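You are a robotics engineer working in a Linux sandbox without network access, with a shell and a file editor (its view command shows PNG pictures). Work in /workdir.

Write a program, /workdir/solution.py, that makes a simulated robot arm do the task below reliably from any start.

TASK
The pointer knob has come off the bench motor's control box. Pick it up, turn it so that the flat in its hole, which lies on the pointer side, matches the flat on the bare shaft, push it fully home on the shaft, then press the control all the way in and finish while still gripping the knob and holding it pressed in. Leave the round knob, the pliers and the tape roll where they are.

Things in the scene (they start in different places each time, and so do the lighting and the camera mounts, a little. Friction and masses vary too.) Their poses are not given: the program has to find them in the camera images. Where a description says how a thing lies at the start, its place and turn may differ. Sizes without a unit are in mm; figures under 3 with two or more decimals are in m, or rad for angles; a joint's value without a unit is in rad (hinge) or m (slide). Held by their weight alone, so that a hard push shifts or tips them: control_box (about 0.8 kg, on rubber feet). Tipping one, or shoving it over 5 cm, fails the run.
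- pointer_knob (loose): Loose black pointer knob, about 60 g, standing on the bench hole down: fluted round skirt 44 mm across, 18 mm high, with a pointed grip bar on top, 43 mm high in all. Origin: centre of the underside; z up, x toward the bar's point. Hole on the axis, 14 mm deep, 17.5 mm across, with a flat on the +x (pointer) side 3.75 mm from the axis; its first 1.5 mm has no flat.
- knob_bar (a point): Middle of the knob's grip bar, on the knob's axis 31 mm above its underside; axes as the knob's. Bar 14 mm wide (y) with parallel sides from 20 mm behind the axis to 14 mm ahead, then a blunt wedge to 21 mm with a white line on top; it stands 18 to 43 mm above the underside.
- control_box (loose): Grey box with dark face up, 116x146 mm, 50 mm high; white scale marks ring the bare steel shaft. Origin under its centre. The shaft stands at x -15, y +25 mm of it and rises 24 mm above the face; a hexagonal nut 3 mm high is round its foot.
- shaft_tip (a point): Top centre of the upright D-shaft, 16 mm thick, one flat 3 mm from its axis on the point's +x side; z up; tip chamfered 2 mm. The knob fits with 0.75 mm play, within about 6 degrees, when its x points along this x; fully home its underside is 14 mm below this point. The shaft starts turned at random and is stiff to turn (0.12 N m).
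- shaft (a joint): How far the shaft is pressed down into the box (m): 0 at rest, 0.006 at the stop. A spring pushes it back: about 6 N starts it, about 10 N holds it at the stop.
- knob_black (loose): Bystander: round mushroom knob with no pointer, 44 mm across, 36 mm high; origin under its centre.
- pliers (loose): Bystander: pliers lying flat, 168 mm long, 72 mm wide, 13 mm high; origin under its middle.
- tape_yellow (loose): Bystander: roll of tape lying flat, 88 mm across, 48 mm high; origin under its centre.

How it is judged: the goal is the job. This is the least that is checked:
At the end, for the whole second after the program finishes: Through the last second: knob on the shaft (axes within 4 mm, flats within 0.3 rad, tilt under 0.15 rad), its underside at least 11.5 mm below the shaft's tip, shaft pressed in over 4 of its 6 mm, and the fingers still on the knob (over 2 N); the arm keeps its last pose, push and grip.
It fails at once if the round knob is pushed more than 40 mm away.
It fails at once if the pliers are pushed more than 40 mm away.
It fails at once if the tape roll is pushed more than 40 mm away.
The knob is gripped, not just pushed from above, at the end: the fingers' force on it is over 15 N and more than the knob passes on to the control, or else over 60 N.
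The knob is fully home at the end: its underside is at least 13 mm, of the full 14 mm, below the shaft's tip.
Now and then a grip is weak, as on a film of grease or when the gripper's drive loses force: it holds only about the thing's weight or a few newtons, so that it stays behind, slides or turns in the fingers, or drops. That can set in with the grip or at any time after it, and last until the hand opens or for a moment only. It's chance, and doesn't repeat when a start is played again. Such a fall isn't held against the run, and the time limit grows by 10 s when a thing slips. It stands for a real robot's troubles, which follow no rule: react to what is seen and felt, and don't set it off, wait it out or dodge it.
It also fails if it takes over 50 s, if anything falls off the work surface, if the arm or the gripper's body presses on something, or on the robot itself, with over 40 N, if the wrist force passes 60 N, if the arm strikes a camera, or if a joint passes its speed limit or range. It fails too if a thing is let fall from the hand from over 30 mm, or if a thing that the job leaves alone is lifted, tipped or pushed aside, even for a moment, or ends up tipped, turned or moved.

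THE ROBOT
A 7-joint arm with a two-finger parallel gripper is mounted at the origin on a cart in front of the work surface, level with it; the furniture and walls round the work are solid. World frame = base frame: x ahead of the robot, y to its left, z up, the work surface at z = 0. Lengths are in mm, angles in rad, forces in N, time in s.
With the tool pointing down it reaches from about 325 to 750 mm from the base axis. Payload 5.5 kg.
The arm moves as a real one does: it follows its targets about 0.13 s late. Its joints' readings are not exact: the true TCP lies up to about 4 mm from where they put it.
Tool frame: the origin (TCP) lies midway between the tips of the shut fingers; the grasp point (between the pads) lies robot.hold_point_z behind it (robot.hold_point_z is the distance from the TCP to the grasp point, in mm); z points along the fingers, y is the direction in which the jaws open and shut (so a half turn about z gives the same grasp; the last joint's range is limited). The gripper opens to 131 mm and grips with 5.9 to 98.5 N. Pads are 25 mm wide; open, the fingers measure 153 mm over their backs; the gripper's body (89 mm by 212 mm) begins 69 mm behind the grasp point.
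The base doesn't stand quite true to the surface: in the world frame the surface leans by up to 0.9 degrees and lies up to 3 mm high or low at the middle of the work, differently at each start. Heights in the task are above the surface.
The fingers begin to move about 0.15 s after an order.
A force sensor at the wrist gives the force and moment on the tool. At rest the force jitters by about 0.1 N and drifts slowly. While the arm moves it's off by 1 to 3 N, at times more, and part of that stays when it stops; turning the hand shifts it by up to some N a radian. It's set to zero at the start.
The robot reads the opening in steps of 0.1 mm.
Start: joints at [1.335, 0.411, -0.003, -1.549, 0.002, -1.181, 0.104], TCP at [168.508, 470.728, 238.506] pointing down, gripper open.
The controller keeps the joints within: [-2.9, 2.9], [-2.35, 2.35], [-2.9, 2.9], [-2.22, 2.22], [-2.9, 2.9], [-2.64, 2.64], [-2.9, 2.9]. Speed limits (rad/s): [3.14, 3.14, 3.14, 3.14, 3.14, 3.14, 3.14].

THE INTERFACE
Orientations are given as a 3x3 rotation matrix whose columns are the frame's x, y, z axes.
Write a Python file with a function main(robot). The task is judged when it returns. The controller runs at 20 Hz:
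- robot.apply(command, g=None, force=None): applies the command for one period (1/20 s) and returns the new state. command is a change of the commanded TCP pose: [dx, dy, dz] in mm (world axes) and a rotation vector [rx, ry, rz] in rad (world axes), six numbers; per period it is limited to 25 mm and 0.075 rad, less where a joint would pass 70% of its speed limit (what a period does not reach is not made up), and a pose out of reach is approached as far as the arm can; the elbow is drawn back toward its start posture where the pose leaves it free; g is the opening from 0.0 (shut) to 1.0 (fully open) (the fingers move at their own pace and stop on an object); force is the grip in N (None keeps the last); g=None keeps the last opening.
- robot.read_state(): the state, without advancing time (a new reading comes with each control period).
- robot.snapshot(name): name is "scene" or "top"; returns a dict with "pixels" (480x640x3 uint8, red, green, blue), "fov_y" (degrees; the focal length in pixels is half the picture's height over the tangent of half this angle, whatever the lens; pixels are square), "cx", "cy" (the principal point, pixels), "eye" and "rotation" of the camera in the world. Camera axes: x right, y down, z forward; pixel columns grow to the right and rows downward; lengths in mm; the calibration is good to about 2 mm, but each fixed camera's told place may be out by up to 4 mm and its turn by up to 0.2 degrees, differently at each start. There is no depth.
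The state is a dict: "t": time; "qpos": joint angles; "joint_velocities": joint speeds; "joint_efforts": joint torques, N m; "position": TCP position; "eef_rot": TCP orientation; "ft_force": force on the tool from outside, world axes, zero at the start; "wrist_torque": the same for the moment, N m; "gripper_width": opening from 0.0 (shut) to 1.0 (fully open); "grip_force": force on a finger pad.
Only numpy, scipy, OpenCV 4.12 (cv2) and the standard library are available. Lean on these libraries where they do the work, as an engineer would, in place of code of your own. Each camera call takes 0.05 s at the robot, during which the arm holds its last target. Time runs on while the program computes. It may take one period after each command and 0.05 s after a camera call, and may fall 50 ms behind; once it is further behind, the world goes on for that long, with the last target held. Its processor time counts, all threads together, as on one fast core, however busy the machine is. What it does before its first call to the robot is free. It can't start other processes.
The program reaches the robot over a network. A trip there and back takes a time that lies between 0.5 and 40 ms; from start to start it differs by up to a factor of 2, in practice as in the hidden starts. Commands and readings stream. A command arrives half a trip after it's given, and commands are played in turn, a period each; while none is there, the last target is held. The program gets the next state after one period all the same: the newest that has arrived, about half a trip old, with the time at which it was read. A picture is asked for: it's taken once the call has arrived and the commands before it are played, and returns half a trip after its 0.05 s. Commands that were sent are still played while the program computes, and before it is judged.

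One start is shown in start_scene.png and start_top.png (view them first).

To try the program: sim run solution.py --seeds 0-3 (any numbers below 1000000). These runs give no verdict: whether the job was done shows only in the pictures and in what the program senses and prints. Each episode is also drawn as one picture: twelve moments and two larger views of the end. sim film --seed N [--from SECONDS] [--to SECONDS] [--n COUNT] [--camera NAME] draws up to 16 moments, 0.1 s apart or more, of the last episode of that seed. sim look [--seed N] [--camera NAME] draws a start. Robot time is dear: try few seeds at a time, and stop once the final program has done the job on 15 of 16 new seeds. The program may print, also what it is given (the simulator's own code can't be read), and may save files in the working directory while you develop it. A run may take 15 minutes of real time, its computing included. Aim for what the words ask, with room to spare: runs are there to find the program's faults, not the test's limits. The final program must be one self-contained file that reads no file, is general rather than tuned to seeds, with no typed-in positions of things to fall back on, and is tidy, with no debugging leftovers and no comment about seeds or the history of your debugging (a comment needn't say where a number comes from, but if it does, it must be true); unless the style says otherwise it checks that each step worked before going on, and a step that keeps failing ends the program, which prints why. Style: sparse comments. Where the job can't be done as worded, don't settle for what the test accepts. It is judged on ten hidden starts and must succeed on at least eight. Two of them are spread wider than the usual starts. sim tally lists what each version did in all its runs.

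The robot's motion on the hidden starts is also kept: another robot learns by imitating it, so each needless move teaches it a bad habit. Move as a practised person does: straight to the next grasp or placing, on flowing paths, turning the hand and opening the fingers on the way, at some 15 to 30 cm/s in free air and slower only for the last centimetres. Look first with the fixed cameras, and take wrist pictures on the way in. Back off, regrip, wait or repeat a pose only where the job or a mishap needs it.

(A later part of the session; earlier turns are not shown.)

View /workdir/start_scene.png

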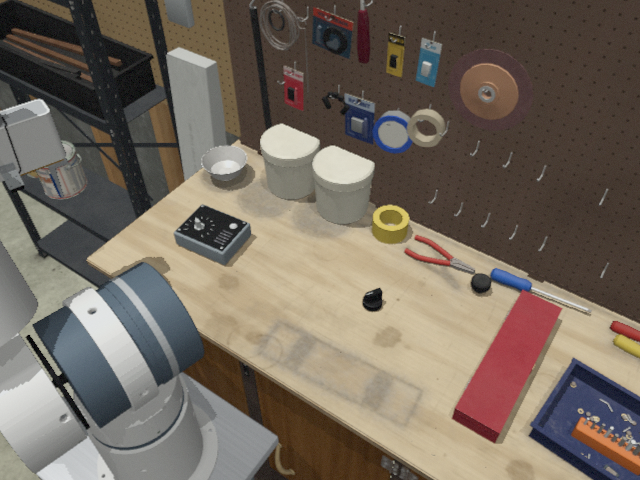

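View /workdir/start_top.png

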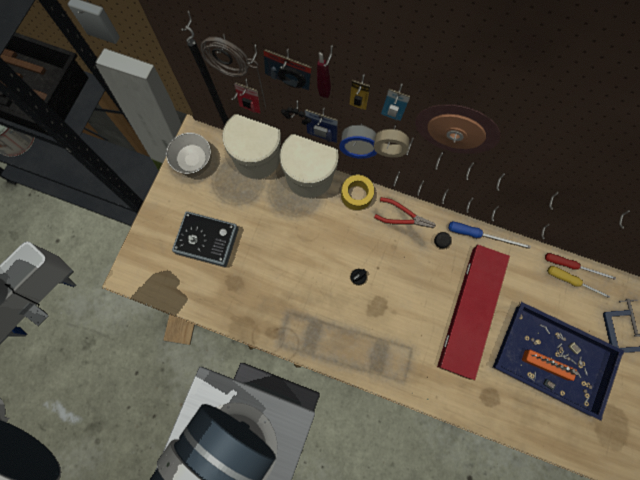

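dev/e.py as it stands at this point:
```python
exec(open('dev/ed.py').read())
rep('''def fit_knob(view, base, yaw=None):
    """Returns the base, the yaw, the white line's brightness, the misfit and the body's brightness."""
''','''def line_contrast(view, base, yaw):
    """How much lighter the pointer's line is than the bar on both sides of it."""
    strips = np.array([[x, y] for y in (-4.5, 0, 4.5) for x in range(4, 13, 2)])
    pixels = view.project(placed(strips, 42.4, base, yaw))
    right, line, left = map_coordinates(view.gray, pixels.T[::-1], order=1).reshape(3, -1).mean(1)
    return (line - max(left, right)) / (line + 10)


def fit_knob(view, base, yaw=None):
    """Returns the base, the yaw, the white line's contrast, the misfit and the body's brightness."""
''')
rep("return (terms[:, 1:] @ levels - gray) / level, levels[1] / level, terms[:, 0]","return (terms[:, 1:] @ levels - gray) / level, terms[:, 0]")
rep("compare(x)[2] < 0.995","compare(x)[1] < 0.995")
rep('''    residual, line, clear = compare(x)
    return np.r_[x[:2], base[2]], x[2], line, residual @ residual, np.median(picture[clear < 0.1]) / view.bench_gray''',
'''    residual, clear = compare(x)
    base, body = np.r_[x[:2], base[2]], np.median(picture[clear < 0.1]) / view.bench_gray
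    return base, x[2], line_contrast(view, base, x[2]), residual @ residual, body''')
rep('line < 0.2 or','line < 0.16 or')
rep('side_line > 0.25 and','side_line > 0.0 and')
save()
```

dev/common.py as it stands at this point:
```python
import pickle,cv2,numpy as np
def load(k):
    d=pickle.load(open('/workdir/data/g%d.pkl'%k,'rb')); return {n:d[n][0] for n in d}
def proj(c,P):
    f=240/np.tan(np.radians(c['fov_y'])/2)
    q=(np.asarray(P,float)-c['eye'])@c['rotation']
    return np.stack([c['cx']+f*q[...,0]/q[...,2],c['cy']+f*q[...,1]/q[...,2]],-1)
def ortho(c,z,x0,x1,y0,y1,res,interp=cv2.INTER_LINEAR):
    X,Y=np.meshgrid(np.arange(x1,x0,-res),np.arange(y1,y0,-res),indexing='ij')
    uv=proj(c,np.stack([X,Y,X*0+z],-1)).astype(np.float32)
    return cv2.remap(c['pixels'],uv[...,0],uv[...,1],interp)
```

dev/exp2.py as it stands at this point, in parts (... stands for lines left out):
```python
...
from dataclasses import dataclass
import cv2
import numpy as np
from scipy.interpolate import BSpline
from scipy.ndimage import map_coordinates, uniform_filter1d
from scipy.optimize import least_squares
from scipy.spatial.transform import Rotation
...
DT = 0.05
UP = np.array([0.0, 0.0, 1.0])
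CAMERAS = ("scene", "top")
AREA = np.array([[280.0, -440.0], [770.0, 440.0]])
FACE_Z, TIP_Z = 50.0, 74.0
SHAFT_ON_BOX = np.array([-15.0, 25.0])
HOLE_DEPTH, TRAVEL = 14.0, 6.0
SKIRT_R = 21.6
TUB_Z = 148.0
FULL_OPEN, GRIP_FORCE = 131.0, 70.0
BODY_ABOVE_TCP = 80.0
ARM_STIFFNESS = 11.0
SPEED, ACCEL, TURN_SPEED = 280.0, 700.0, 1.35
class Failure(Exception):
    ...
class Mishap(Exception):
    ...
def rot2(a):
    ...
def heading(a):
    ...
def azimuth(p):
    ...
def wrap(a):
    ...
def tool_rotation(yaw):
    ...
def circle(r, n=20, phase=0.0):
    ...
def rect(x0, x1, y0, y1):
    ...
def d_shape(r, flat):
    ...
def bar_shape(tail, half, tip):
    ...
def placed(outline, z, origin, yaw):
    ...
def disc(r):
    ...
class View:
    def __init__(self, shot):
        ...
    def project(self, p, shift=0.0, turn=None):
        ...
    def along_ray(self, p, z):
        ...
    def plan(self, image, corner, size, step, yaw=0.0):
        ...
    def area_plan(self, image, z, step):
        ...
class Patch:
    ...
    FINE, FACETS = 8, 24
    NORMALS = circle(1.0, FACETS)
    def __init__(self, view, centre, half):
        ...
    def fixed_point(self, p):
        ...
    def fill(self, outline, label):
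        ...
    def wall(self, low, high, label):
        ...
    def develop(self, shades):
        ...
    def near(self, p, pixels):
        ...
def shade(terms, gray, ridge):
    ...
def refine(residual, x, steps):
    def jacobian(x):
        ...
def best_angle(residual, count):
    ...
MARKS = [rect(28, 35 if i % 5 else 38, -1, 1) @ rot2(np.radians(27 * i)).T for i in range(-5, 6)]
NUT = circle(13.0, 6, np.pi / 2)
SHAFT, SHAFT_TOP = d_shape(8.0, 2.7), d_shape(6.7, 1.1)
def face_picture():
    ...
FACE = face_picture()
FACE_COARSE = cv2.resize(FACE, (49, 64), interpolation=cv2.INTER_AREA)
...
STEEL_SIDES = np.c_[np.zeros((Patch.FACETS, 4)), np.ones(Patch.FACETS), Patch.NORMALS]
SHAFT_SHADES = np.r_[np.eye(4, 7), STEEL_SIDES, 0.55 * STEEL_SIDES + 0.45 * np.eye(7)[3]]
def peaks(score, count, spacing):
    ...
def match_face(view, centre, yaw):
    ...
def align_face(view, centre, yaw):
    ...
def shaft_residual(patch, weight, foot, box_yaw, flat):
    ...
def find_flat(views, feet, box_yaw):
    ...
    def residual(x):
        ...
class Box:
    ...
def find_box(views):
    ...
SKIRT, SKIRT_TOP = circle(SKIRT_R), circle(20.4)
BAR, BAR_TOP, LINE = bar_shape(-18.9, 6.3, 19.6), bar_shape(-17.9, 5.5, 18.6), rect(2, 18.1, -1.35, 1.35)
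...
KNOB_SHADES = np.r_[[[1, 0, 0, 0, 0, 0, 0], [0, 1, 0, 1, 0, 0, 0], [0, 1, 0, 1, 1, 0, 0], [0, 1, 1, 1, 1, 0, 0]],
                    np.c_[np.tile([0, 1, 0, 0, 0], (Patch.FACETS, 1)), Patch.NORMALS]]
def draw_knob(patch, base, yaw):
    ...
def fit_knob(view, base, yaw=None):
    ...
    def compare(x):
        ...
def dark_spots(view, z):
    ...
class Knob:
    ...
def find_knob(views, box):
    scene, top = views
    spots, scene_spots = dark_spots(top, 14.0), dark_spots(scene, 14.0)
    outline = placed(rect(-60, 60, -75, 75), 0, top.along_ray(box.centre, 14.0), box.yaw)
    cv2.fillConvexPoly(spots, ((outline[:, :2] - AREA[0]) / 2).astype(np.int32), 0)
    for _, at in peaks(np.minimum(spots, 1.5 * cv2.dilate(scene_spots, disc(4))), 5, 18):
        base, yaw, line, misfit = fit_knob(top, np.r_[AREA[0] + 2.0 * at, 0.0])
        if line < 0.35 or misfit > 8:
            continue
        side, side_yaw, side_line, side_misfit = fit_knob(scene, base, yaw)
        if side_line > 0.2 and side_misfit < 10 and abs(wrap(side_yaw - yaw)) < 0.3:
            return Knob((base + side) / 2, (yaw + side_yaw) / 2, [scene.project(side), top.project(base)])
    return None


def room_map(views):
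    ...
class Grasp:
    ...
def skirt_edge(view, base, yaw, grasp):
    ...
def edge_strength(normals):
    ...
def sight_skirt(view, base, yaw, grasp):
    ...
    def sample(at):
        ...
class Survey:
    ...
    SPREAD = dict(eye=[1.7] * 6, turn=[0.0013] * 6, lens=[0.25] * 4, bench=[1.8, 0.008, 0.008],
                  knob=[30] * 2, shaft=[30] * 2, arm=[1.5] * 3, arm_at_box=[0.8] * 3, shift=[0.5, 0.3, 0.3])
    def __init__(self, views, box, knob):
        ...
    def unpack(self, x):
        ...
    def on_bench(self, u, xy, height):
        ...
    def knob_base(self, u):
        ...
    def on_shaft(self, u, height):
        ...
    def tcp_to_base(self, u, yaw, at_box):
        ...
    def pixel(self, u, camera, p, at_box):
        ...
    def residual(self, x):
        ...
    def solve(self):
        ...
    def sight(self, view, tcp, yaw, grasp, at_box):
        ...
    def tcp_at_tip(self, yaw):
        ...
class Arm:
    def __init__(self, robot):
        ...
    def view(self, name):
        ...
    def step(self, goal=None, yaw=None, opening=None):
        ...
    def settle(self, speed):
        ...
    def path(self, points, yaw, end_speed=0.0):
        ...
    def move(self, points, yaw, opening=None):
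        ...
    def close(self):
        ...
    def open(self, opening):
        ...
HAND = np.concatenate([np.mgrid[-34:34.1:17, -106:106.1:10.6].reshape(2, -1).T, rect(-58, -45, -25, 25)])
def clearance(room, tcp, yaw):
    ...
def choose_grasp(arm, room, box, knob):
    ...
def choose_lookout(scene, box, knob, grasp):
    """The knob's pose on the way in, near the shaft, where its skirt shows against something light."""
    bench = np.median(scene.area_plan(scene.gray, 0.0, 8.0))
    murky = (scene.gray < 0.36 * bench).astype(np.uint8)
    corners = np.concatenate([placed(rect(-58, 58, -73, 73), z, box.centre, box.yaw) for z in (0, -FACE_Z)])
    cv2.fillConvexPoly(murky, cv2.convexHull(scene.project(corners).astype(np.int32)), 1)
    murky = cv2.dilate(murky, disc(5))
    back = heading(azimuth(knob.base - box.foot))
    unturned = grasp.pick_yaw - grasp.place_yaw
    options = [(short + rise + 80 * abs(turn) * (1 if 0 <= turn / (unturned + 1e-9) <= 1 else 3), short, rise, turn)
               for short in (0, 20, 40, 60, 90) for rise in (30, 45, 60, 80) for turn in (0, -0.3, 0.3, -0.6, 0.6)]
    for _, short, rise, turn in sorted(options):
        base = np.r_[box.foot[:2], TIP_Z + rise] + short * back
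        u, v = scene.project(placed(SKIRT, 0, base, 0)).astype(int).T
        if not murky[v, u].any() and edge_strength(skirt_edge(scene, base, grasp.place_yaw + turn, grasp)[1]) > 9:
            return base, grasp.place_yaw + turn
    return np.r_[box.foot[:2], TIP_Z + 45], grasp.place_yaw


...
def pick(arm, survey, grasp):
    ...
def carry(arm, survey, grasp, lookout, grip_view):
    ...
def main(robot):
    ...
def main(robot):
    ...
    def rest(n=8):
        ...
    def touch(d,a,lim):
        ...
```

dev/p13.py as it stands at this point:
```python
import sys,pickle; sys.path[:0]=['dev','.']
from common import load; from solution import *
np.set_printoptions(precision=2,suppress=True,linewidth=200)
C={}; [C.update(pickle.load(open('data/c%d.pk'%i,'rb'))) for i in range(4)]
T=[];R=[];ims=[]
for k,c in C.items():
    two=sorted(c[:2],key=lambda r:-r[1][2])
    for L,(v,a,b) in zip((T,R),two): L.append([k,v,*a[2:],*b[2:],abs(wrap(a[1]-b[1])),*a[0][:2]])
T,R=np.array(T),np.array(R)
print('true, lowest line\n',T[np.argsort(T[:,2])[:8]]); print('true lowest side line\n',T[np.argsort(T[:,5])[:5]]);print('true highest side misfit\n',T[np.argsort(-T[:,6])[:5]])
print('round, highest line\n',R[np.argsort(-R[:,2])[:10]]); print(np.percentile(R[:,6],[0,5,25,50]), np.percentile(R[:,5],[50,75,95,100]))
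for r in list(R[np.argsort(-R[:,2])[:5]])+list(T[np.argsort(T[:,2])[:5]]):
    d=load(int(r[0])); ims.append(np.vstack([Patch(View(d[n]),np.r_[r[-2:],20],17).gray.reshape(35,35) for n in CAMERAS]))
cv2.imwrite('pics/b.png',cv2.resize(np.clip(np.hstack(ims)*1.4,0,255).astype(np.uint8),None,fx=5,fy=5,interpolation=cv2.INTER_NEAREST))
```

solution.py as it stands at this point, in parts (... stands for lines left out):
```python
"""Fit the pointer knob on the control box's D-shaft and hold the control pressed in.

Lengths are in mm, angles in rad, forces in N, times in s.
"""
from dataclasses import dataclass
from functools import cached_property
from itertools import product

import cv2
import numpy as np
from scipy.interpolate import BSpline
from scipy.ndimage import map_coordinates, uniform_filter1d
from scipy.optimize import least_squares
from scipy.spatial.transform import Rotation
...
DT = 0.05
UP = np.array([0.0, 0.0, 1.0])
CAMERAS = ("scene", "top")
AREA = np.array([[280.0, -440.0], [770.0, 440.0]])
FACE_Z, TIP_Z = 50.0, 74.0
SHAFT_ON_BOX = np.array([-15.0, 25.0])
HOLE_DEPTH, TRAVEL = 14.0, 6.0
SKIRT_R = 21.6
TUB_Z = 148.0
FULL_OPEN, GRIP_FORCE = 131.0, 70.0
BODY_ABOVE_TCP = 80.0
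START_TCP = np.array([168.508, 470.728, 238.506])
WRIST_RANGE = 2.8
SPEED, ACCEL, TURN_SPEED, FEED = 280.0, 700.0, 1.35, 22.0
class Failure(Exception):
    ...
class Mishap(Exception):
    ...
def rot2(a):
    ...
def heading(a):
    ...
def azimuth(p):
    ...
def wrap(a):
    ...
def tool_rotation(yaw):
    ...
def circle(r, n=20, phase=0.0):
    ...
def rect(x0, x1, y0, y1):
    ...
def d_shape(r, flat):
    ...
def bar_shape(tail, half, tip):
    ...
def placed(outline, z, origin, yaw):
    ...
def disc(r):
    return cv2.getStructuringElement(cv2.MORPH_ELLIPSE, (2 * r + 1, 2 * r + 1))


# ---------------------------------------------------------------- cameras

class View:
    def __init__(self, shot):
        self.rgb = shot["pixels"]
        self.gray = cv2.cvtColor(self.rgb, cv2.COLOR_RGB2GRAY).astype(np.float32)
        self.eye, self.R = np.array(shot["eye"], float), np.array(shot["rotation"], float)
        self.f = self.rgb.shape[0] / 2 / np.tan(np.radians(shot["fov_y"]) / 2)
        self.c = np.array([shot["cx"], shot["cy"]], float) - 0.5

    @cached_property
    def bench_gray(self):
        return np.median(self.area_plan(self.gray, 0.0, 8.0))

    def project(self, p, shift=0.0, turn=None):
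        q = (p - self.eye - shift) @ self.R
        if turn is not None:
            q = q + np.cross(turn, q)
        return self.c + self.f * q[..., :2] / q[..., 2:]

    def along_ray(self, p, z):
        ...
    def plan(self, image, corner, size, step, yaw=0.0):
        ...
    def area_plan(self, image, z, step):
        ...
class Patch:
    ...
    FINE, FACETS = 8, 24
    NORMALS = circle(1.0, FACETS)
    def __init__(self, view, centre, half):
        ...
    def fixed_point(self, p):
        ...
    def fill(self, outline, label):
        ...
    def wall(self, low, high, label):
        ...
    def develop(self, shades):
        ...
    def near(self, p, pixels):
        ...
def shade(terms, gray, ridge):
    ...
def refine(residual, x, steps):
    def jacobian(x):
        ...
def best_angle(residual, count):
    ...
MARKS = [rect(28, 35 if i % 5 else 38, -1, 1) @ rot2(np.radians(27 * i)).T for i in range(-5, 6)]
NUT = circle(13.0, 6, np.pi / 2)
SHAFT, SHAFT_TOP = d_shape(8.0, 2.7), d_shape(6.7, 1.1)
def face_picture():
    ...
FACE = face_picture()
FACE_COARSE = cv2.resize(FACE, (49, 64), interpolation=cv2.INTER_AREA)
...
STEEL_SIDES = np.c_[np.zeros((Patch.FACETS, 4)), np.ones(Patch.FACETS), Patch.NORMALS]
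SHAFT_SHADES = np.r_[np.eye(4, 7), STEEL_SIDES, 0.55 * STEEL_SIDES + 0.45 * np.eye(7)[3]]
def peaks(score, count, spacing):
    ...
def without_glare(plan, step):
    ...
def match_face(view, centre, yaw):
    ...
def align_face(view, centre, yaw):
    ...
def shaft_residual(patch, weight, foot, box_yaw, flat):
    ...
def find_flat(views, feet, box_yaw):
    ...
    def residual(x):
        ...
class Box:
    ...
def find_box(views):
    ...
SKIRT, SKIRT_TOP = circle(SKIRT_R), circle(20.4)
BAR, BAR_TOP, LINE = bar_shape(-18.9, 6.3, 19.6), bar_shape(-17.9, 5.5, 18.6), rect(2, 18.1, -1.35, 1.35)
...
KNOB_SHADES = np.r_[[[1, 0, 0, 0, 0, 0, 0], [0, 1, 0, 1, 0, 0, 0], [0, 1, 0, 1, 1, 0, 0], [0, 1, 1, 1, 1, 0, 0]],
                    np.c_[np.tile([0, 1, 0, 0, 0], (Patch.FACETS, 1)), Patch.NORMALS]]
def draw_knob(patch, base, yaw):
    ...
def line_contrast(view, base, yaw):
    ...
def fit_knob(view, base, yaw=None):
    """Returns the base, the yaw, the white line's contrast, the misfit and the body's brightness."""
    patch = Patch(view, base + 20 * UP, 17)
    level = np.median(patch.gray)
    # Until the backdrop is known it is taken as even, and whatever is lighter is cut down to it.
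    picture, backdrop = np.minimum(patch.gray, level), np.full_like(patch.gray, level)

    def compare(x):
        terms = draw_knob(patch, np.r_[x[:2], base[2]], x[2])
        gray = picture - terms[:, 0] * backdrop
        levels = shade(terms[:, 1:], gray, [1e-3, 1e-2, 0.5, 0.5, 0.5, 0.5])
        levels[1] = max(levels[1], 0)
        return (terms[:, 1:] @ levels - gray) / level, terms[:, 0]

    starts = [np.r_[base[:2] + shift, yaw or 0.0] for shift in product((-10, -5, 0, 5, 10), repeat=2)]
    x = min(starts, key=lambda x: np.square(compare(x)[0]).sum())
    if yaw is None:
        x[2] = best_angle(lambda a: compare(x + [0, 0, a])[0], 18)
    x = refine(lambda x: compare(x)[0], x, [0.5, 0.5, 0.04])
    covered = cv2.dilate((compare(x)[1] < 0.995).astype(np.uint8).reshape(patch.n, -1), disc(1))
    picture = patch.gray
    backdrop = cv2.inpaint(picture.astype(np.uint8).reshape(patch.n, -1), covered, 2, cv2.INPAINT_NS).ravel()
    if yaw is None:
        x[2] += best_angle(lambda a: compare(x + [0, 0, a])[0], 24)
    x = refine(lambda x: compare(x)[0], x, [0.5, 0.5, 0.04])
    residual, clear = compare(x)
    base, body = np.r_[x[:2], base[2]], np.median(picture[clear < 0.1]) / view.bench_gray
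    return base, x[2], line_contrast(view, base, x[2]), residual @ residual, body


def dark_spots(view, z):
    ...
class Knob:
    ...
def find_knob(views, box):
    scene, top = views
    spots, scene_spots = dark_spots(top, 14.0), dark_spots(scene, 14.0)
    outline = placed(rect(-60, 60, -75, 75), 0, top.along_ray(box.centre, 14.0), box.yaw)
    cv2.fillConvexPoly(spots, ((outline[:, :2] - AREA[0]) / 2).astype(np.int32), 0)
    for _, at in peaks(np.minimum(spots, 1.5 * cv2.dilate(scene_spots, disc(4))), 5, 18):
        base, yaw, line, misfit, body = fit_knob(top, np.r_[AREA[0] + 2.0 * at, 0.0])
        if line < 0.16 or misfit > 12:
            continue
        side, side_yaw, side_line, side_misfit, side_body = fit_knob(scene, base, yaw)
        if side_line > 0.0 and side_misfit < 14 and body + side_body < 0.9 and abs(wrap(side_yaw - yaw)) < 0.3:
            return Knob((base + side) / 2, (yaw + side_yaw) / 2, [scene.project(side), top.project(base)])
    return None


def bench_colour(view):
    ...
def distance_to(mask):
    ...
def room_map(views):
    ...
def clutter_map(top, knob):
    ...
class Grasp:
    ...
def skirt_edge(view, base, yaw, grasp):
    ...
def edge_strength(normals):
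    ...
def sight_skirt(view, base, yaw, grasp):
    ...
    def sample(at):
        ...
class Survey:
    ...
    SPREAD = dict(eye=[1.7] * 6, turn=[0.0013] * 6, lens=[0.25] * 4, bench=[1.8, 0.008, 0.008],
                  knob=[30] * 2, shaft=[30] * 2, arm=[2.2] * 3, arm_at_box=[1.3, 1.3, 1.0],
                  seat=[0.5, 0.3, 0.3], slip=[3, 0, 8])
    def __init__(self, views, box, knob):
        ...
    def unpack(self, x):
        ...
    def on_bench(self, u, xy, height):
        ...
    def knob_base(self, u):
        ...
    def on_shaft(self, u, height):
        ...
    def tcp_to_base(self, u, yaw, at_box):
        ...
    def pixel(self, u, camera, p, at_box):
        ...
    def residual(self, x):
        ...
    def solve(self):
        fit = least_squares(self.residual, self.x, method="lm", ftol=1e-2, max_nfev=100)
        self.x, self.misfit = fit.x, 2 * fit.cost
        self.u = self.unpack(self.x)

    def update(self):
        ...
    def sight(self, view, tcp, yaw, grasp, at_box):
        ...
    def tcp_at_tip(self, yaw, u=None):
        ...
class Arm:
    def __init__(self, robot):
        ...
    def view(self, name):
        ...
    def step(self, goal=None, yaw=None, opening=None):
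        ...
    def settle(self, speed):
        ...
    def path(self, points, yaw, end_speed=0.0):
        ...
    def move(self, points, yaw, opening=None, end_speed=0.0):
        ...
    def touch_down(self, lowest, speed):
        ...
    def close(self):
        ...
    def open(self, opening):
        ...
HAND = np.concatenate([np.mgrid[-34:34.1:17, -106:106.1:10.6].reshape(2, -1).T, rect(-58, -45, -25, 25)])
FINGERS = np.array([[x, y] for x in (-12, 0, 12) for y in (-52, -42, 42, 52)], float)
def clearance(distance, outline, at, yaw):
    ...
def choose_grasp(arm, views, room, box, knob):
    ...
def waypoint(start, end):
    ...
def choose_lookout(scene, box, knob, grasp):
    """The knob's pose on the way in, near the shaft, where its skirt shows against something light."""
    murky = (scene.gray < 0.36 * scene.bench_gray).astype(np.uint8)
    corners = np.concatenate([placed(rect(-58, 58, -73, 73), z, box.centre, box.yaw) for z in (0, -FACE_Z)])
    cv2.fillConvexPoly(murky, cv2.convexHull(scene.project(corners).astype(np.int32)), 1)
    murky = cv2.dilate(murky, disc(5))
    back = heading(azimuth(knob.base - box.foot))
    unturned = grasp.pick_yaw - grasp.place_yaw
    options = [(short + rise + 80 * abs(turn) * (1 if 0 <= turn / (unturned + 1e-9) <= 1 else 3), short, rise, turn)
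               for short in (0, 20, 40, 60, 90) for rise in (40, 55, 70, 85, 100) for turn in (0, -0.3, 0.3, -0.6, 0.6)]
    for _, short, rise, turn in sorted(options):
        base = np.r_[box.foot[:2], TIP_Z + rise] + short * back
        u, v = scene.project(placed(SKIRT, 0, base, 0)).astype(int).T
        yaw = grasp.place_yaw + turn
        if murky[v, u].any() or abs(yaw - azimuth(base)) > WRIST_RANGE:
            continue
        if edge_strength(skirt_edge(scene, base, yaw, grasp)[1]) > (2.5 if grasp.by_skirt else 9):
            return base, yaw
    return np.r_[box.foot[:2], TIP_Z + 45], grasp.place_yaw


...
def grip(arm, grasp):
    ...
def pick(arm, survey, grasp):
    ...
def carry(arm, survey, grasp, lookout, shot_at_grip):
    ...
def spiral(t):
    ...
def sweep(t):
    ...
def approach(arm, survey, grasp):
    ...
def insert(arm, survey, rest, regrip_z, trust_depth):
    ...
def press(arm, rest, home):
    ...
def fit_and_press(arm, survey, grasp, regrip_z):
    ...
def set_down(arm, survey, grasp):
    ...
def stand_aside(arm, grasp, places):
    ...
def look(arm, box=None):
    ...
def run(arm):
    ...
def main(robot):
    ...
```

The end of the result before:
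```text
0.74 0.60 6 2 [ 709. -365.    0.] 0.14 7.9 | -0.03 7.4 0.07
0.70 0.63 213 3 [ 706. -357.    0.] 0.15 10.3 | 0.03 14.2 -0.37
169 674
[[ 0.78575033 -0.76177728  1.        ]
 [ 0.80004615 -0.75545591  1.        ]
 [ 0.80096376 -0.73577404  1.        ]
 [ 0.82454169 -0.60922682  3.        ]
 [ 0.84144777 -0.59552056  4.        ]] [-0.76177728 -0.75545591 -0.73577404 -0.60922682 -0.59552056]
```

```bash
cd /workdir; cat > dev/e.py <<'E'
exec(open('dev/ed.py').read())
rep("the white line's contrast, the misfit and the body's brightness.","the white line's contrast and the misfit.")
rep('''    residual, clear = compare(x)
    base, body = np.r_[x[:2], base[2]], np.median(picture[clear < 0.1]) / view.bench_gray
    return base, x[2], line_contrast(view, base, x[2]), residual @ residual, body''','''    base = np.r_[x[:2], base[2]]
    return base, x[2], line_contrast(view, base, x[2]), np.square(compare(x)[0]).sum()''')
rep('misfit, body = fit','misfit = fit'); rep('side_misfit, side_body = fit','side_misfit = fit')
rep(' and body + side_body < 0.9',''); rep('line < 0.16','line < 0.18'); rep('side_line > 0.0 and','side_line > 0 and')
rep('''
    @cached_property
    def bench_gray(self):
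        return np.median(self.area_plan(self.gray, 0.0, 8.0))
''','')
rep('from functools import cached_property\n','')
rep('''    murky = (scene.gray < 0.36 * scene.bench_gray)''','''    bench = np.median(scene.area_plan(scene.gray, 0.0, 8.0))
    murky = (scene.gray < 0.36 * bench)''')
save()
E
python3 dev/e.py; awk 'length>120' solution.py; sed -n '/^def line_contrast/,/^def bench/p' solution.py
cat > dev/p15.py <<'E'
import sys,pickle; sys.path[:0]=['dev','.']
from common import load; from solution import *
C={}; [C.update(pickle.load(open('data/c%d.pk'%i,'rb'))) for i in range(4)]; good=0
for k,c in C.items():
    views=[View(load(k)[n]) for n in CAMERAS]; knob=find_knob(views,find_box(views)); true=max(c[:2],key=lambda r:r[1][2])[1][0]
    if knob and np.linalg.norm(knob.base-true)<10: good+=1
    else: print(k,knob)
print(good,len(C))
E
OMP_NUM_THREADS=1 python3 dev/p15.py; sim run solution.py --seeds 613 | sed 's/(forces.*limit)//' | grep -v 'printed'
```

```text
def line_contrast(view, base, yaw):
    """How much lighter the pointer's line is than the bar on both sides of it."""
    strips = np.array([[x, y] for y in (-4.5, 0, 4.5) for x in range(4, 13, 2)])
    pixels = view.project(placed(strips, 42.4, base, yaw))
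    right, line, left = map_coordinates(view.gray, pixels.T[::-1], order=1).reshape(3, -1).mean(1)
    return (line - max(left, right)) / (line + 10)


def fit_knob(view, base, yaw=None):
    """Returns the base, the yaw, the white line's contrast and the misfit."""
    patch = Patch(view, base + 20 * UP, 17)
    level = np.median(patch.gray)
    # Until the backdrop is known it is taken as even, and whatever is lighter is cut down to it.
    picture, backdrop = np.minimum(patch.gray, level), np.full_like(patch.gray, level)

    def compare(x):
        terms = draw_knob(patch, np.r_[x[:2], base[2]], x[2])
        gray = picture - terms[:, 0] * backdrop
        levels = shade(terms[:, 1:], gray, [1e-3, 1e-2, 0.5, 0.5, 0.5, 0.5])
        levels[1] = max(levels[1], 0)
        return (terms[:, 1:] @ levels - gray) / level, terms[:, 0]

    starts = [np.r_[base[:2] + shift, yaw or 0.0] for shift in product((-10, -5, 0, 5, 10), repeat=2)]
    x = min(starts, key=lambda x: np.square(compare(x)[0]).sum())
    if yaw is None:
        x[2] = best_angle(lambda a: compare(x + [0, 0, a])[0], 18)
    x = refine(lambda x: compare(x)[0], x, [0.5, 0.5, 0.04])
    covered = cv2.dilate((compare(x)[1] < 0.995).astype(np.uint8).reshape(patch.n, -1), disc(1))
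    picture = patch.gray
    backdrop = cv2.inpaint(picture.astype(np.uint8).reshape(patch.n, -1), covered, 2, cv2.INPAINT_NS).ravel()
    if yaw is None:
        x[2] += best_angle(lambda a: compare(x + [0, 0, a])[0], 24)
    x = refine(lambda x: compare(x)[0], x, [0.5, 0.5, 0.04])
    base = np.r_[x[:2], base[2]]
    return base, x[2], line_contrast(view, base, x[2]), np.square(compare(x)[0]).sum()


def dark_spots(view, z):
    """How much darker than its surroundings a knob-sized disc is, all over the work area."""
    plan = np.log(view.area_plan(view.gray, z, 2.0) + 20)
    spots = cv2.morphologyEx(plan, cv2.MORPH_BLACKHAT, np.ones((33, 33), np.uint8))
    return cv2.filter2D(spots, -1, disc(10) / disc(10).sum())


@dataclass
class Knob:
    base: np.ndarray
    yaw: float
    pixels: list


def find_knob(views, box):
    scene, top = views
    spots, scene_spots = dark_spots(top, 14.0), dark_spots(scene, 14.0)
    outline = placed(rect(-60, 60, -75, 75), 0, top.along_ray(box.centre, 14.0), box.yaw)
    cv2.fillConvexPoly(spots, ((outline[:, :2] - AREA[0]) / 2).astype(np.int32), 0)
    for _, at in peaks(np.minimum(spots, 1.5 * cv2.dilate(scene_spots, disc(4))), 5, 18):
        base, yaw, line, misfit = fit_knob(top, np.r_[AREA[0] + 2.0 * at, 0.0])
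        if line < 0.18 or misfit > 12:
            continue
        side, side_yaw, side_line, side_misfit = fit_knob(scene, base, yaw)
        if side_line > 0 and side_misfit < 14 and abs(wrap(side_yaw - yaw)) < 0.3:
            return Knob((base + side) / 2, (yaw + side_yaw) / 2, [scene.project(side), top.project(base)])
    return None


def bench_colour(view):
169 169
seed 613: ran (20.01 s, 0.91 s of it while the program computed)
  peaks : {'wrist_N': 18.97, 'joint_speed': 0.5}
    At 5.6 s the knob slipped out of the fingers.
    Done: the knob is home (about 13 mm down the shaft) and the control is held 6.0 mm in, with a push of 18 N and a grip of 70 N.
seed 613 drawn, picture: /workdir/pics/film_253_613.png
1 run
```

View /workdir/pics/film_253_613.png

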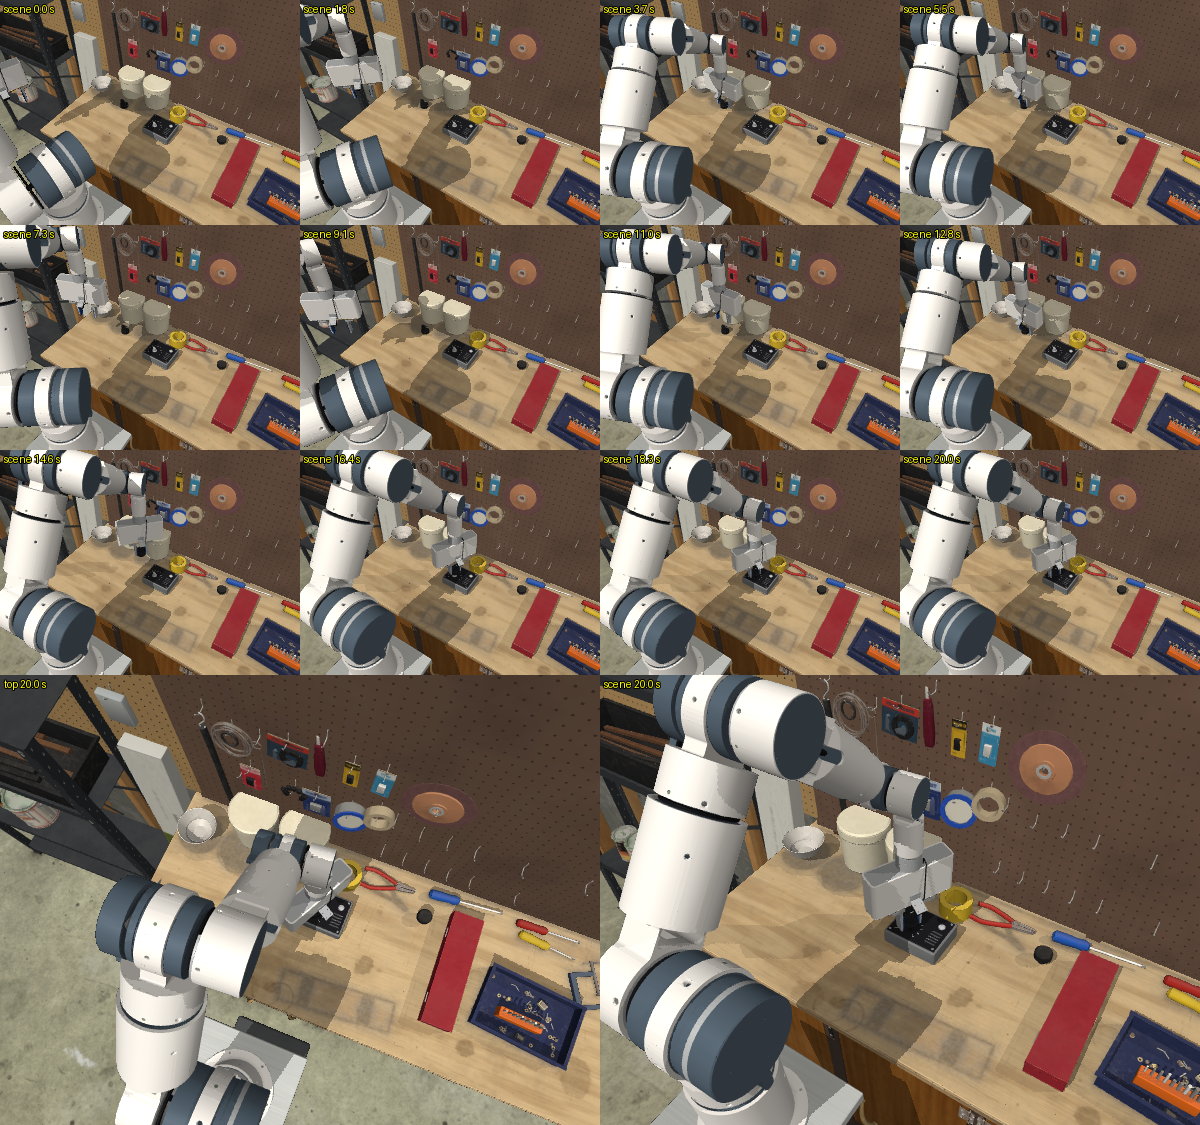

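```bash
cd /workdir; cp solution.py dev/v_final_candidate.py; sim run solution.py --seeds 700-707 | sed 's/(forces.*limit)//' | grep -v 'printed\|drawn'
```

```text
seed 700: ran (10.89 s, 0.41 s of it while the program computed)
  peaks : {'wrist_N': 29.88, 'joint_speed': 0.21}
    Done: the knob is home (about 14 mm down the shaft) and the control is held 6.9 mm in, with a push of 27 N and a grip of 70 N.
seed 701: ran (11.22 s, 0.38 s of it while the program computed)
  peaks : {'wrist_N': 19.45, 'joint_speed': 0.42}
    Done: the knob is home (about 14 mm down the shaft) and the control is held 5.5 mm in, with a push of 19 N and a grip of 70 N.
seed 702: ran (11.93 s, 0.56 s of it while the program computed)
  peaks : {'wrist_N': 16.59, 'joint_speed': 0.46}
    Done: the knob is home (about 15 mm down the shaft) and the control is held 6.3 mm in, with a push of 16 N and a grip of 70 N.
seed 703: ran (13.53 s, 0.45 s of it while the program computed)
  peaks : {'wrist_N': 21.72, 'joint_speed': 0.29}
    Done: the knob is home (about 14 mm down the shaft) and the control is held 6.6 mm in, with a push of 22 N and a grip of 70 N.
seed 704: ran (14.17 s, 0.35 s of it while the program computed)
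  peaks : {'wrist_N': 17.67, 'joint_speed': 0.52}
    Done: the knob is home (about 13 mm down the shaft) and the control is held 7.2 mm in, with a push of 18 N and a grip of 70 N.
seed 705: ran (11.54 s, 0.42 s of it while the program computed)
  peaks : {'wrist_N': 29.31, 'joint_speed': 0.33}
    Done: the knob is home (about 14 mm down the shaft) and the control is held 6.3 mm in, with a push of 26 N and a grip of 70 N.
seed 706: ran (17.37 s, 0.47 s of it while the program computed)
  peaks : {'wrist_N': 18.93, 'joint_speed': 0.33}
    Done: the knob is home (about 12 mm down the shaft) and the control is held 7.7 mm in, with a push of 18 N and a grip of 70 N.
seed 707: ran (10.81 s, 0.38 s of it while the program computed)
  peaks : {'wrist_N': 23.79, 'joint_speed': 0.18}
    Done: the knob is home (about 15 mm down the shaft) and the control is held 5.9 mm in, with a push of 22 N and a grip of 70 N.
8 run
```

```bash
cd /workdir; sim run solution.py --seeds 708-715 | sed 's/(forces.*limit)//' | grep -v 'printed\|drawn'; sim film --seed 706 --from 6.5 --to 17.3 --n 16 --camera scene; python3 - <<'E'
import cv2,glob,numpy as np,os
ims=[]
for s in range(700,716):
    f=sorted(glob.glob('pics/film_*_%d.png'%s),key=os.path.getmtime)
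    if not f: ims.append(np.zeros((330,840,3),np.uint8)); continue
    im=cv2.imread(f[-1]); a=cv2.resize(im[:225,:300],(600,450),interpolation=cv2.INTER_CUBIC); b=im[675:,600:]
    t=np.hstack([a[70:400,120:540],b[70:400,120:540]]); cv2.putText(t,str(s),(5,20),0,.7,(0,255,255),2); ims.append(t)
for j in range(2): cv2.imwrite('pics/m%d.png'%j,np.vstack([np.hstack(ims[j*8+i*2:j*8+i*2+2]) for i in range(4)]))
E
```

View /workdir/pics/m0.png

View /workdir/pics/m1.png

```text
seed 708: ran (13.82 s, 0.44 s of it while the program computed)
  peaks : {'wrist_N': 17.64, 'joint_speed': 0.55}
    Done: the knob is home (about 11 mm down the shaft) and the control is held 6.5 mm in, with a push of 18 N and a grip of 70 N.
seed 709: ran (12.23 s, 0.34 s of it while the program computed)
  peaks : {'wrist_N': 31.07, 'joint_speed': 0.29}
    Done: the knob is home (about 15 mm down the shaft) and the control is held 5.8 mm in, with a push of 19 N and a grip of 70 N.
seed 710: ran (14.18 s, 0.39 s of it while the program computed)
  peaks : {'wrist_N': 17.57, 'joint_speed': 0.24}
    Done: the knob is home (about 13 mm down the shaft) and the control is held 6.6 mm in, with a push of 19 N and a grip of 70 N.
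seed 711: ran (11.47 s, 0.33 s of it while the program computed)
  peaks : {'wrist_N': 19.08, 'joint_speed': 0.44}
    Done: the knob is home (about 12 mm down the shaft) and the control is held 6.4 mm in, with a push of 19 N and a grip of 70 N.
seed 712: ran (11.75 s, 0.42 s of it while the program computed)
  peaks : {'wrist_N': 17.3, 'joint_speed': 0.26}
    Done: the knob is home (about 14 mm down the shaft) and the control is held 6.2 mm in, with a push of 17 N and a grip of 70 N.
seed 713: ran (11.07 s, 0.39 s of it while the program computed)
  peaks : {'wrist_N': 29.22, 'joint_speed': 0.18}
    Done: the knob is home (about 15 mm down the shaft) and the control is held 6.2 mm in, with a push of 26 N and a grip of 70 N.
seed 714: ran (12.58 s, 0.34 s of it while the program computed)
  peaks : {'wrist_N': 19.22, 'joint_speed': 0.22}
    At 4.6 s the knob slipped out of the fingers.
    Done: the knob is home (about 11 mm down the shaft) and the control is held 6.6 mm in, with a push of 20 N and a grip of 70 N.
seed 715: ran (11.27 s, 0.39 s of it while the program computed)
  peaks : {'wrist_N': 19.99, 'joint_speed': 0.48}
    Done: the knob is home (about 13 mm down the shaft) and the control is held 6.2 mm in, with a push of 20 N and a grip of 70 N.
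8 run
picture: /workdir/pics/part_5_706.png
```

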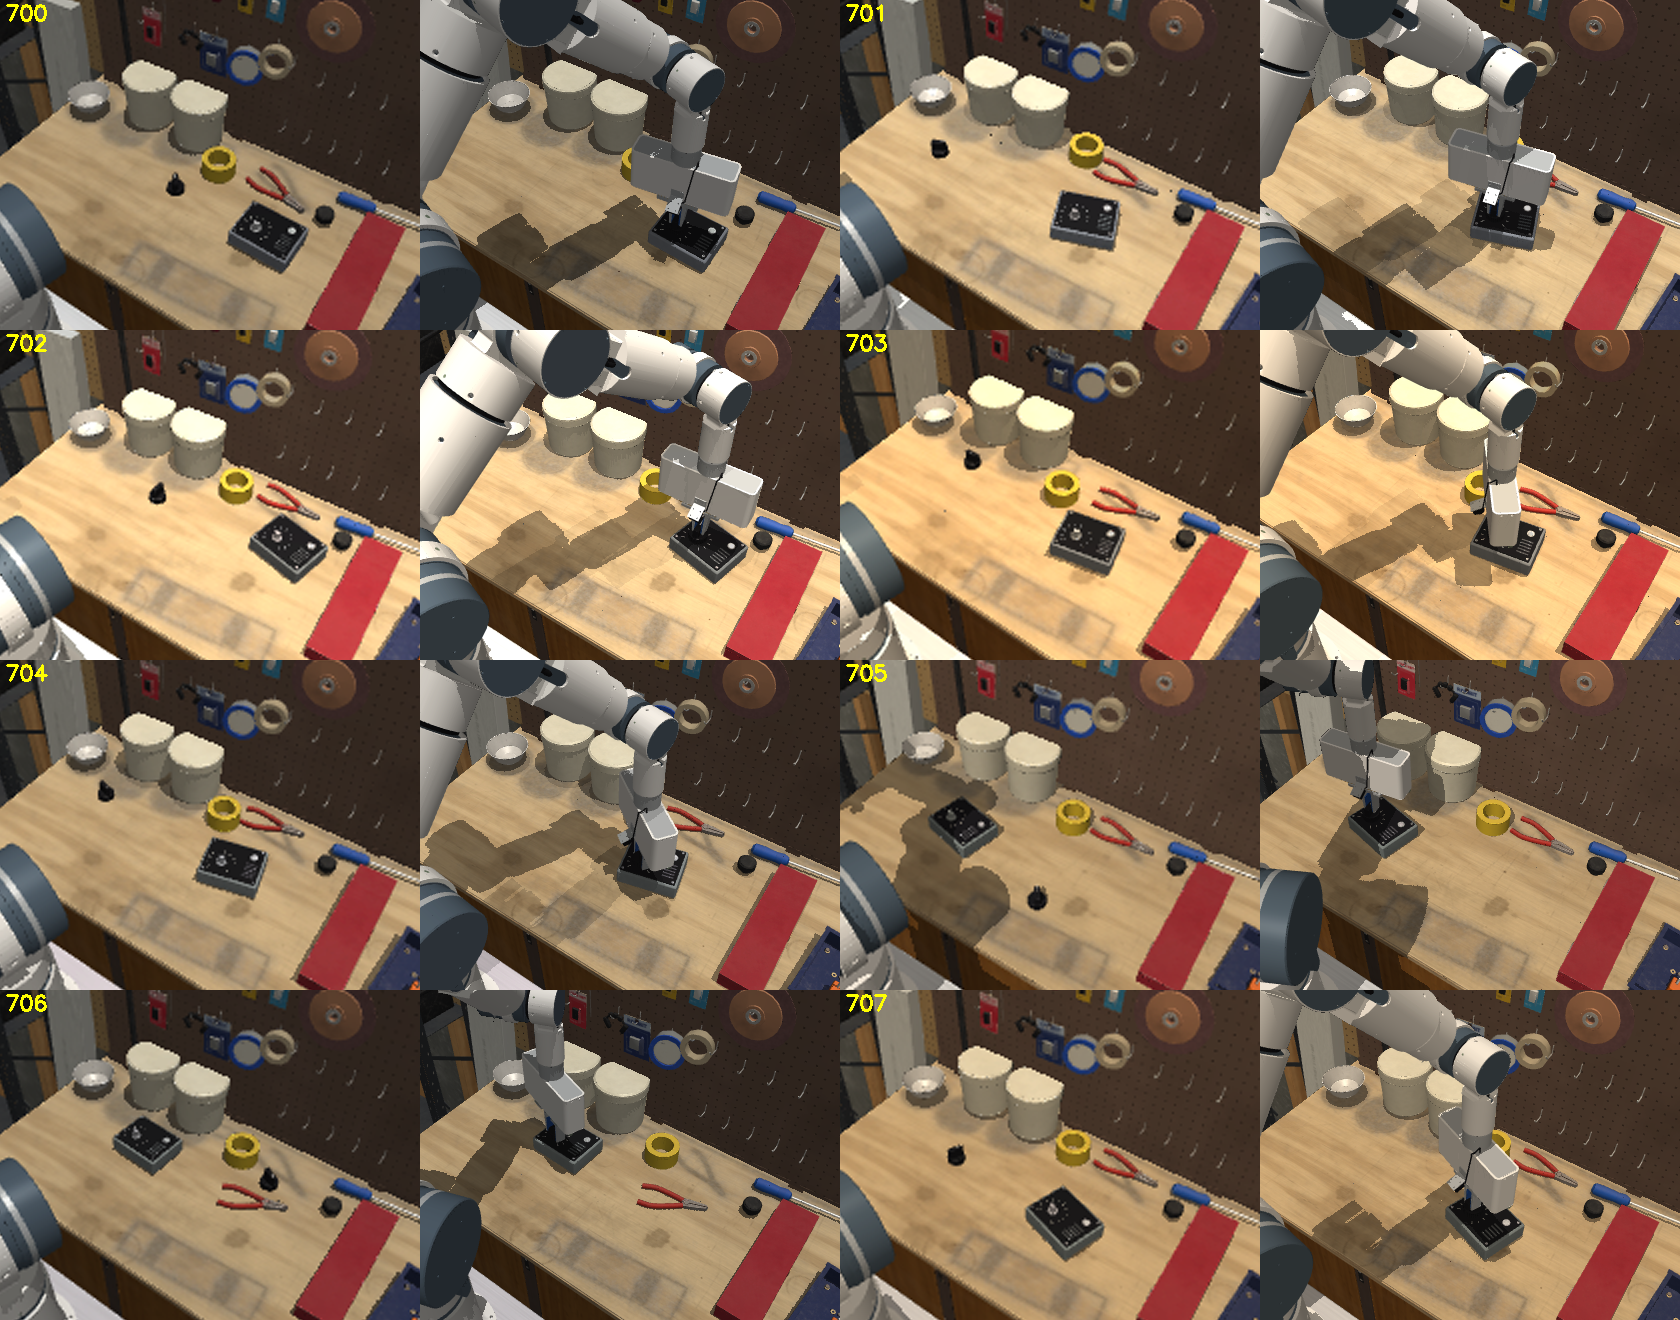

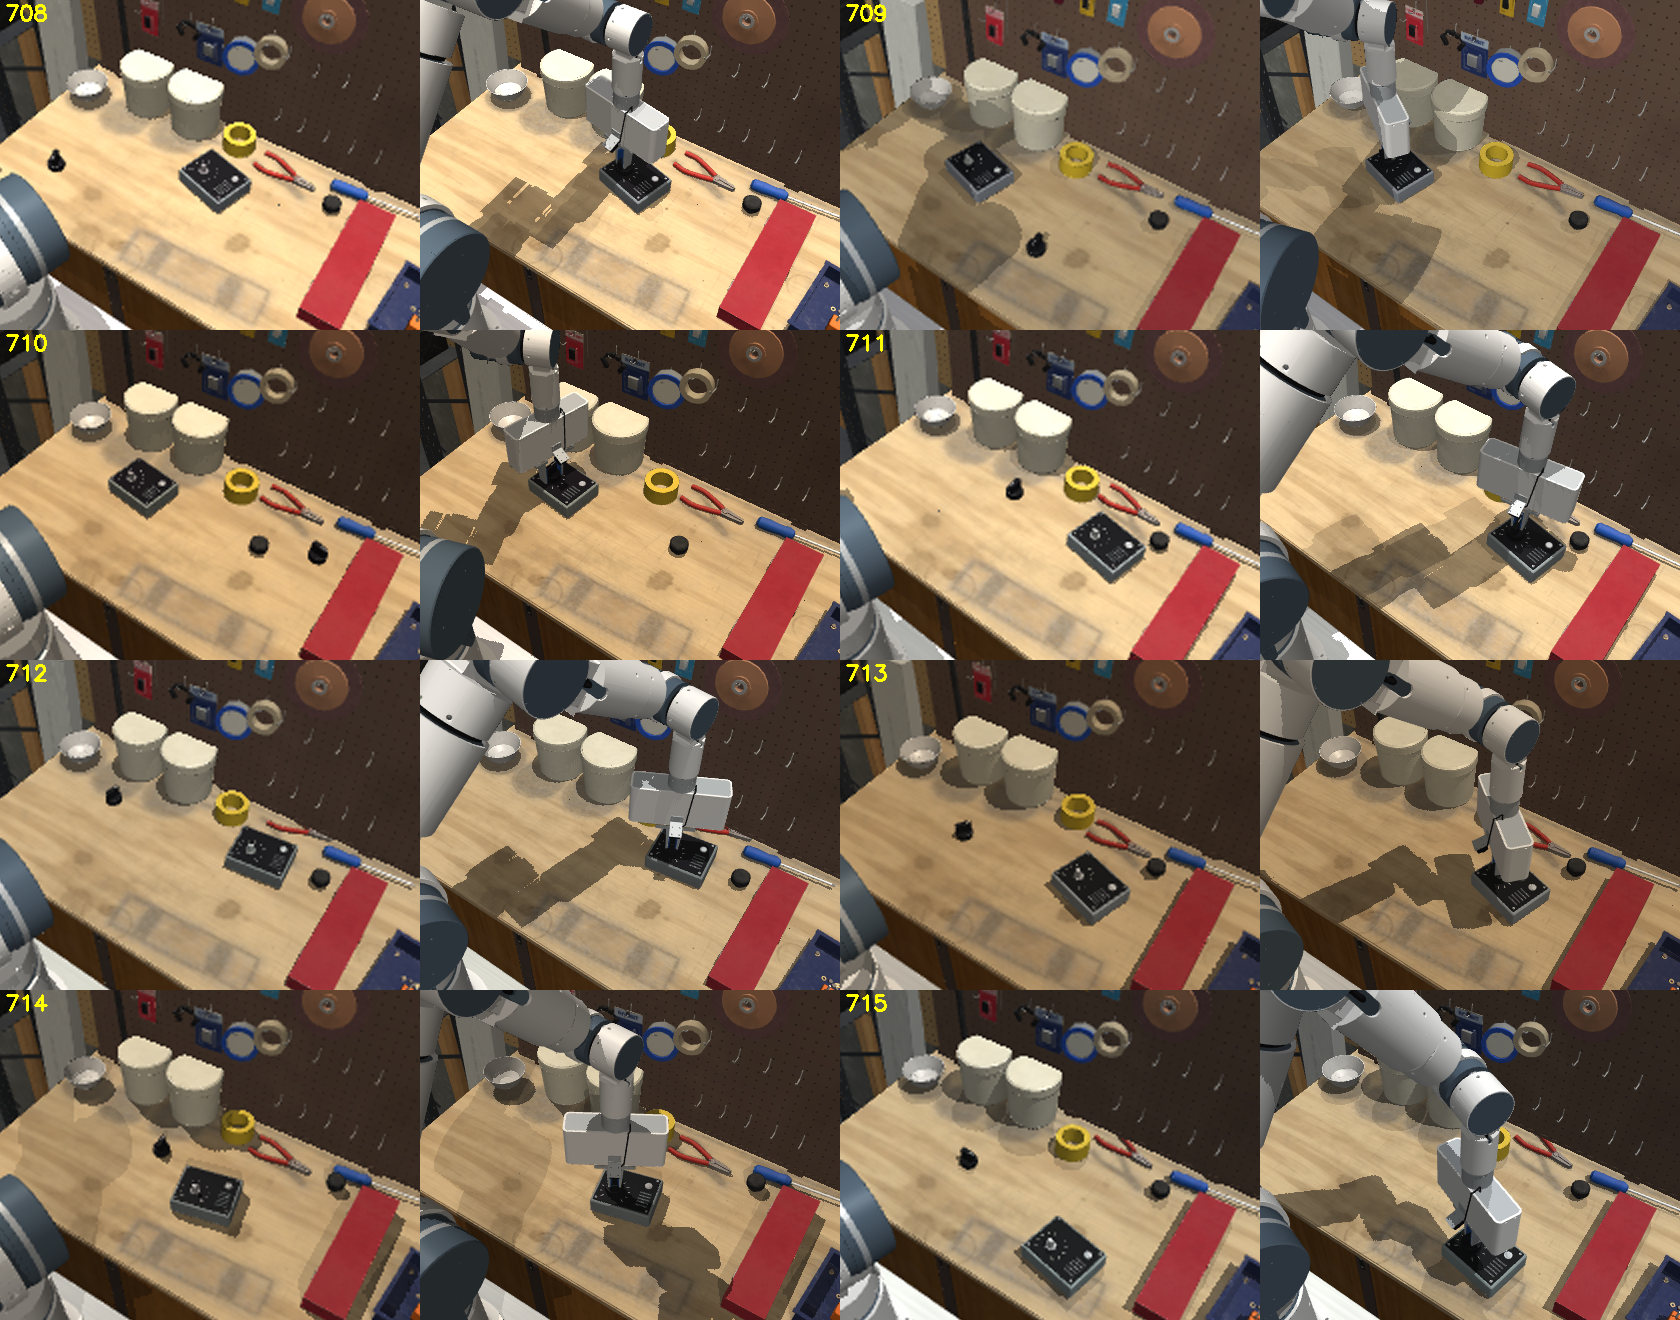

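View /workdir/pics/part_5_706.png

```bash
cd /workdir; cmp solution.py dev/v_final_candidate.py && echo same; wc -l solution.py; grep -n -i 'seed\|open(\|pickle\|debug' solution.py; python3 -m pyflakes solution.py 2>&1 | head; sim tally | tail -8
```

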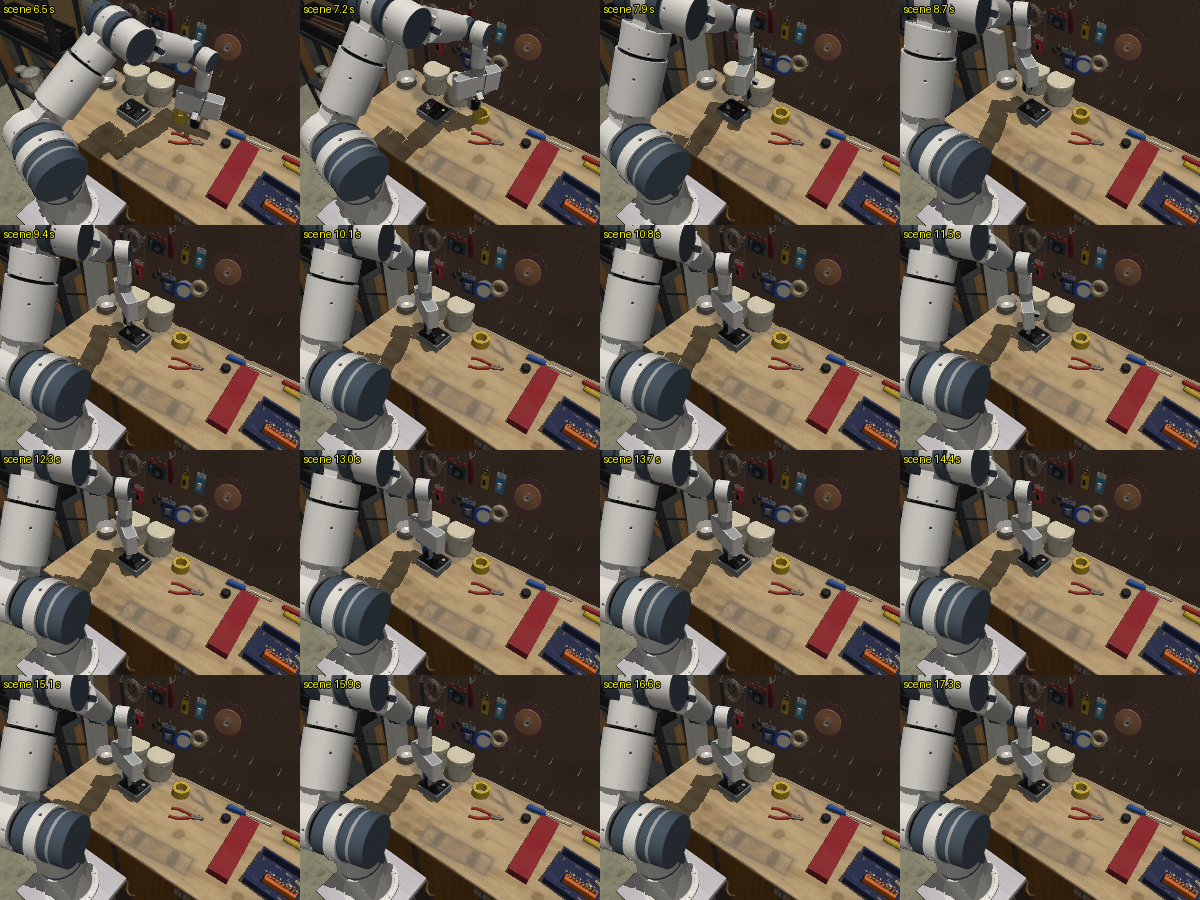

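```text
same
985 solution.py
659:    def open(self, opening):
747:        arm.open(arm.width + 10)
910:        arm.open(grasp.width + 8)
924:    arm.open(grasp.opening)
973:                arm.open(grasp.opening)
version 22, solution.py: 10 runs, on seeds 112,209,300-307; peak wrist force 35 N, highest fall 0 mm, largest shift of a thing to be left alone 0 mm
version 23, solution.py: 17 runs, on seeds 301,500-515; peak wrist force 31 N, highest fall 3 mm, largest shift of a thing to be left alone 0 mm
version 24, dev/w.py: 1 runs, on seeds 512; peak wrist force 18 N, highest fall 0 mm, largest shift of a thing to be left alone 0 mm
version 25, dev/w.py: 1 runs, on seeds 512; peak wrist force 21 N, highest fall 0 mm, largest shift of a thing to be left alone 0 mm
version 26, dev/w.py: 1 runs, on seeds 512; peak wrist force 20 N, highest fall 0 mm, largest shift of a thing to be left alone 0 mm
version 27, solution.py: 2 runs, on seeds 613,666; peak wrist force 21 N, highest fall 71 mm, largest shift of a thing to be left alone 323 mm
version 28, dev/w.py: 1 runs, on seeds 613; peak wrist force 17 N, highest fall 71 mm, largest shift of a thing to be left alone 323 mm
version 29, solution.py as it stands: 17 runs, on seeds 613,700-715; peak wrist force 31 N, highest fall 0 mm, largest shift of a thing to be left alone 0 mm
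```

```bash
cd /workdir; sim tally | cut -c1-230
```

```text
versions 1-17: 199 runs
version 18, dev/w.py: 1 runs, on seeds 29; peak wrist force 17 N, highest fall 0 mm, largest shift of a thing to be left alone 0 mm
version 19, dev/w.py: 2 runs, on seeds 10,28; peak wrist force 24 N, highest fall 4 mm, largest shift of a thing to be left alone 0 mm
version 20, dev/w.py: 1 runs, on seeds 29; peak wrist force 17 N, highest fall 0 mm, largest shift of a thing to be left alone 0 mm
version 21, solution.py: 16 runs, on seeds 100-115; peak wrist force 37 N, highest fall 0 mm, largest shift of a thing to be left alone 0 mm
version 22, solution.py: 10 runs, on seeds 112,209,300-307; peak wrist force 35 N, highest fall 0 mm, largest shift of a thing to be left alone 0 mm
version 23, solution.py: 17 runs, on seeds 301,500-515; peak wrist force 31 N, highest fall 3 mm, largest shift of a thing to be left alone 0 mm
version 24, dev/w.py: 1 runs, on seeds 512; peak wrist force 18 N, highest fall 0 mm, largest shift of a thing to be left alone 0 mm
version 25, dev/w.py: 1 runs, on seeds 512; peak wrist force 21 N, highest fall 0 mm, largest shift of a thing to be left alone 0 mm
version 26, dev/w.py: 1 runs, on seeds 512; peak wrist force 20 N, highest fall 0 mm, largest shift of a thing to be left alone 0 mm
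version 27, solution.py: 2 runs, on seeds 613,666; peak wrist force 21 N, highest fall 71 mm, largest shift of a thing to be left alone 323 mm
version 28, dev/w.py: 1 runs, on seeds 613; peak wrist force 17 N, highest fall 71 mm, largest shift of a thing to be left alone 323 mm
version 29, solution.py as it stands: 17 runs, on seeds 613,700-715; peak wrist force 31 N, highest fall 0 mm, largest shift of a thing to be left alone 0 mm
```

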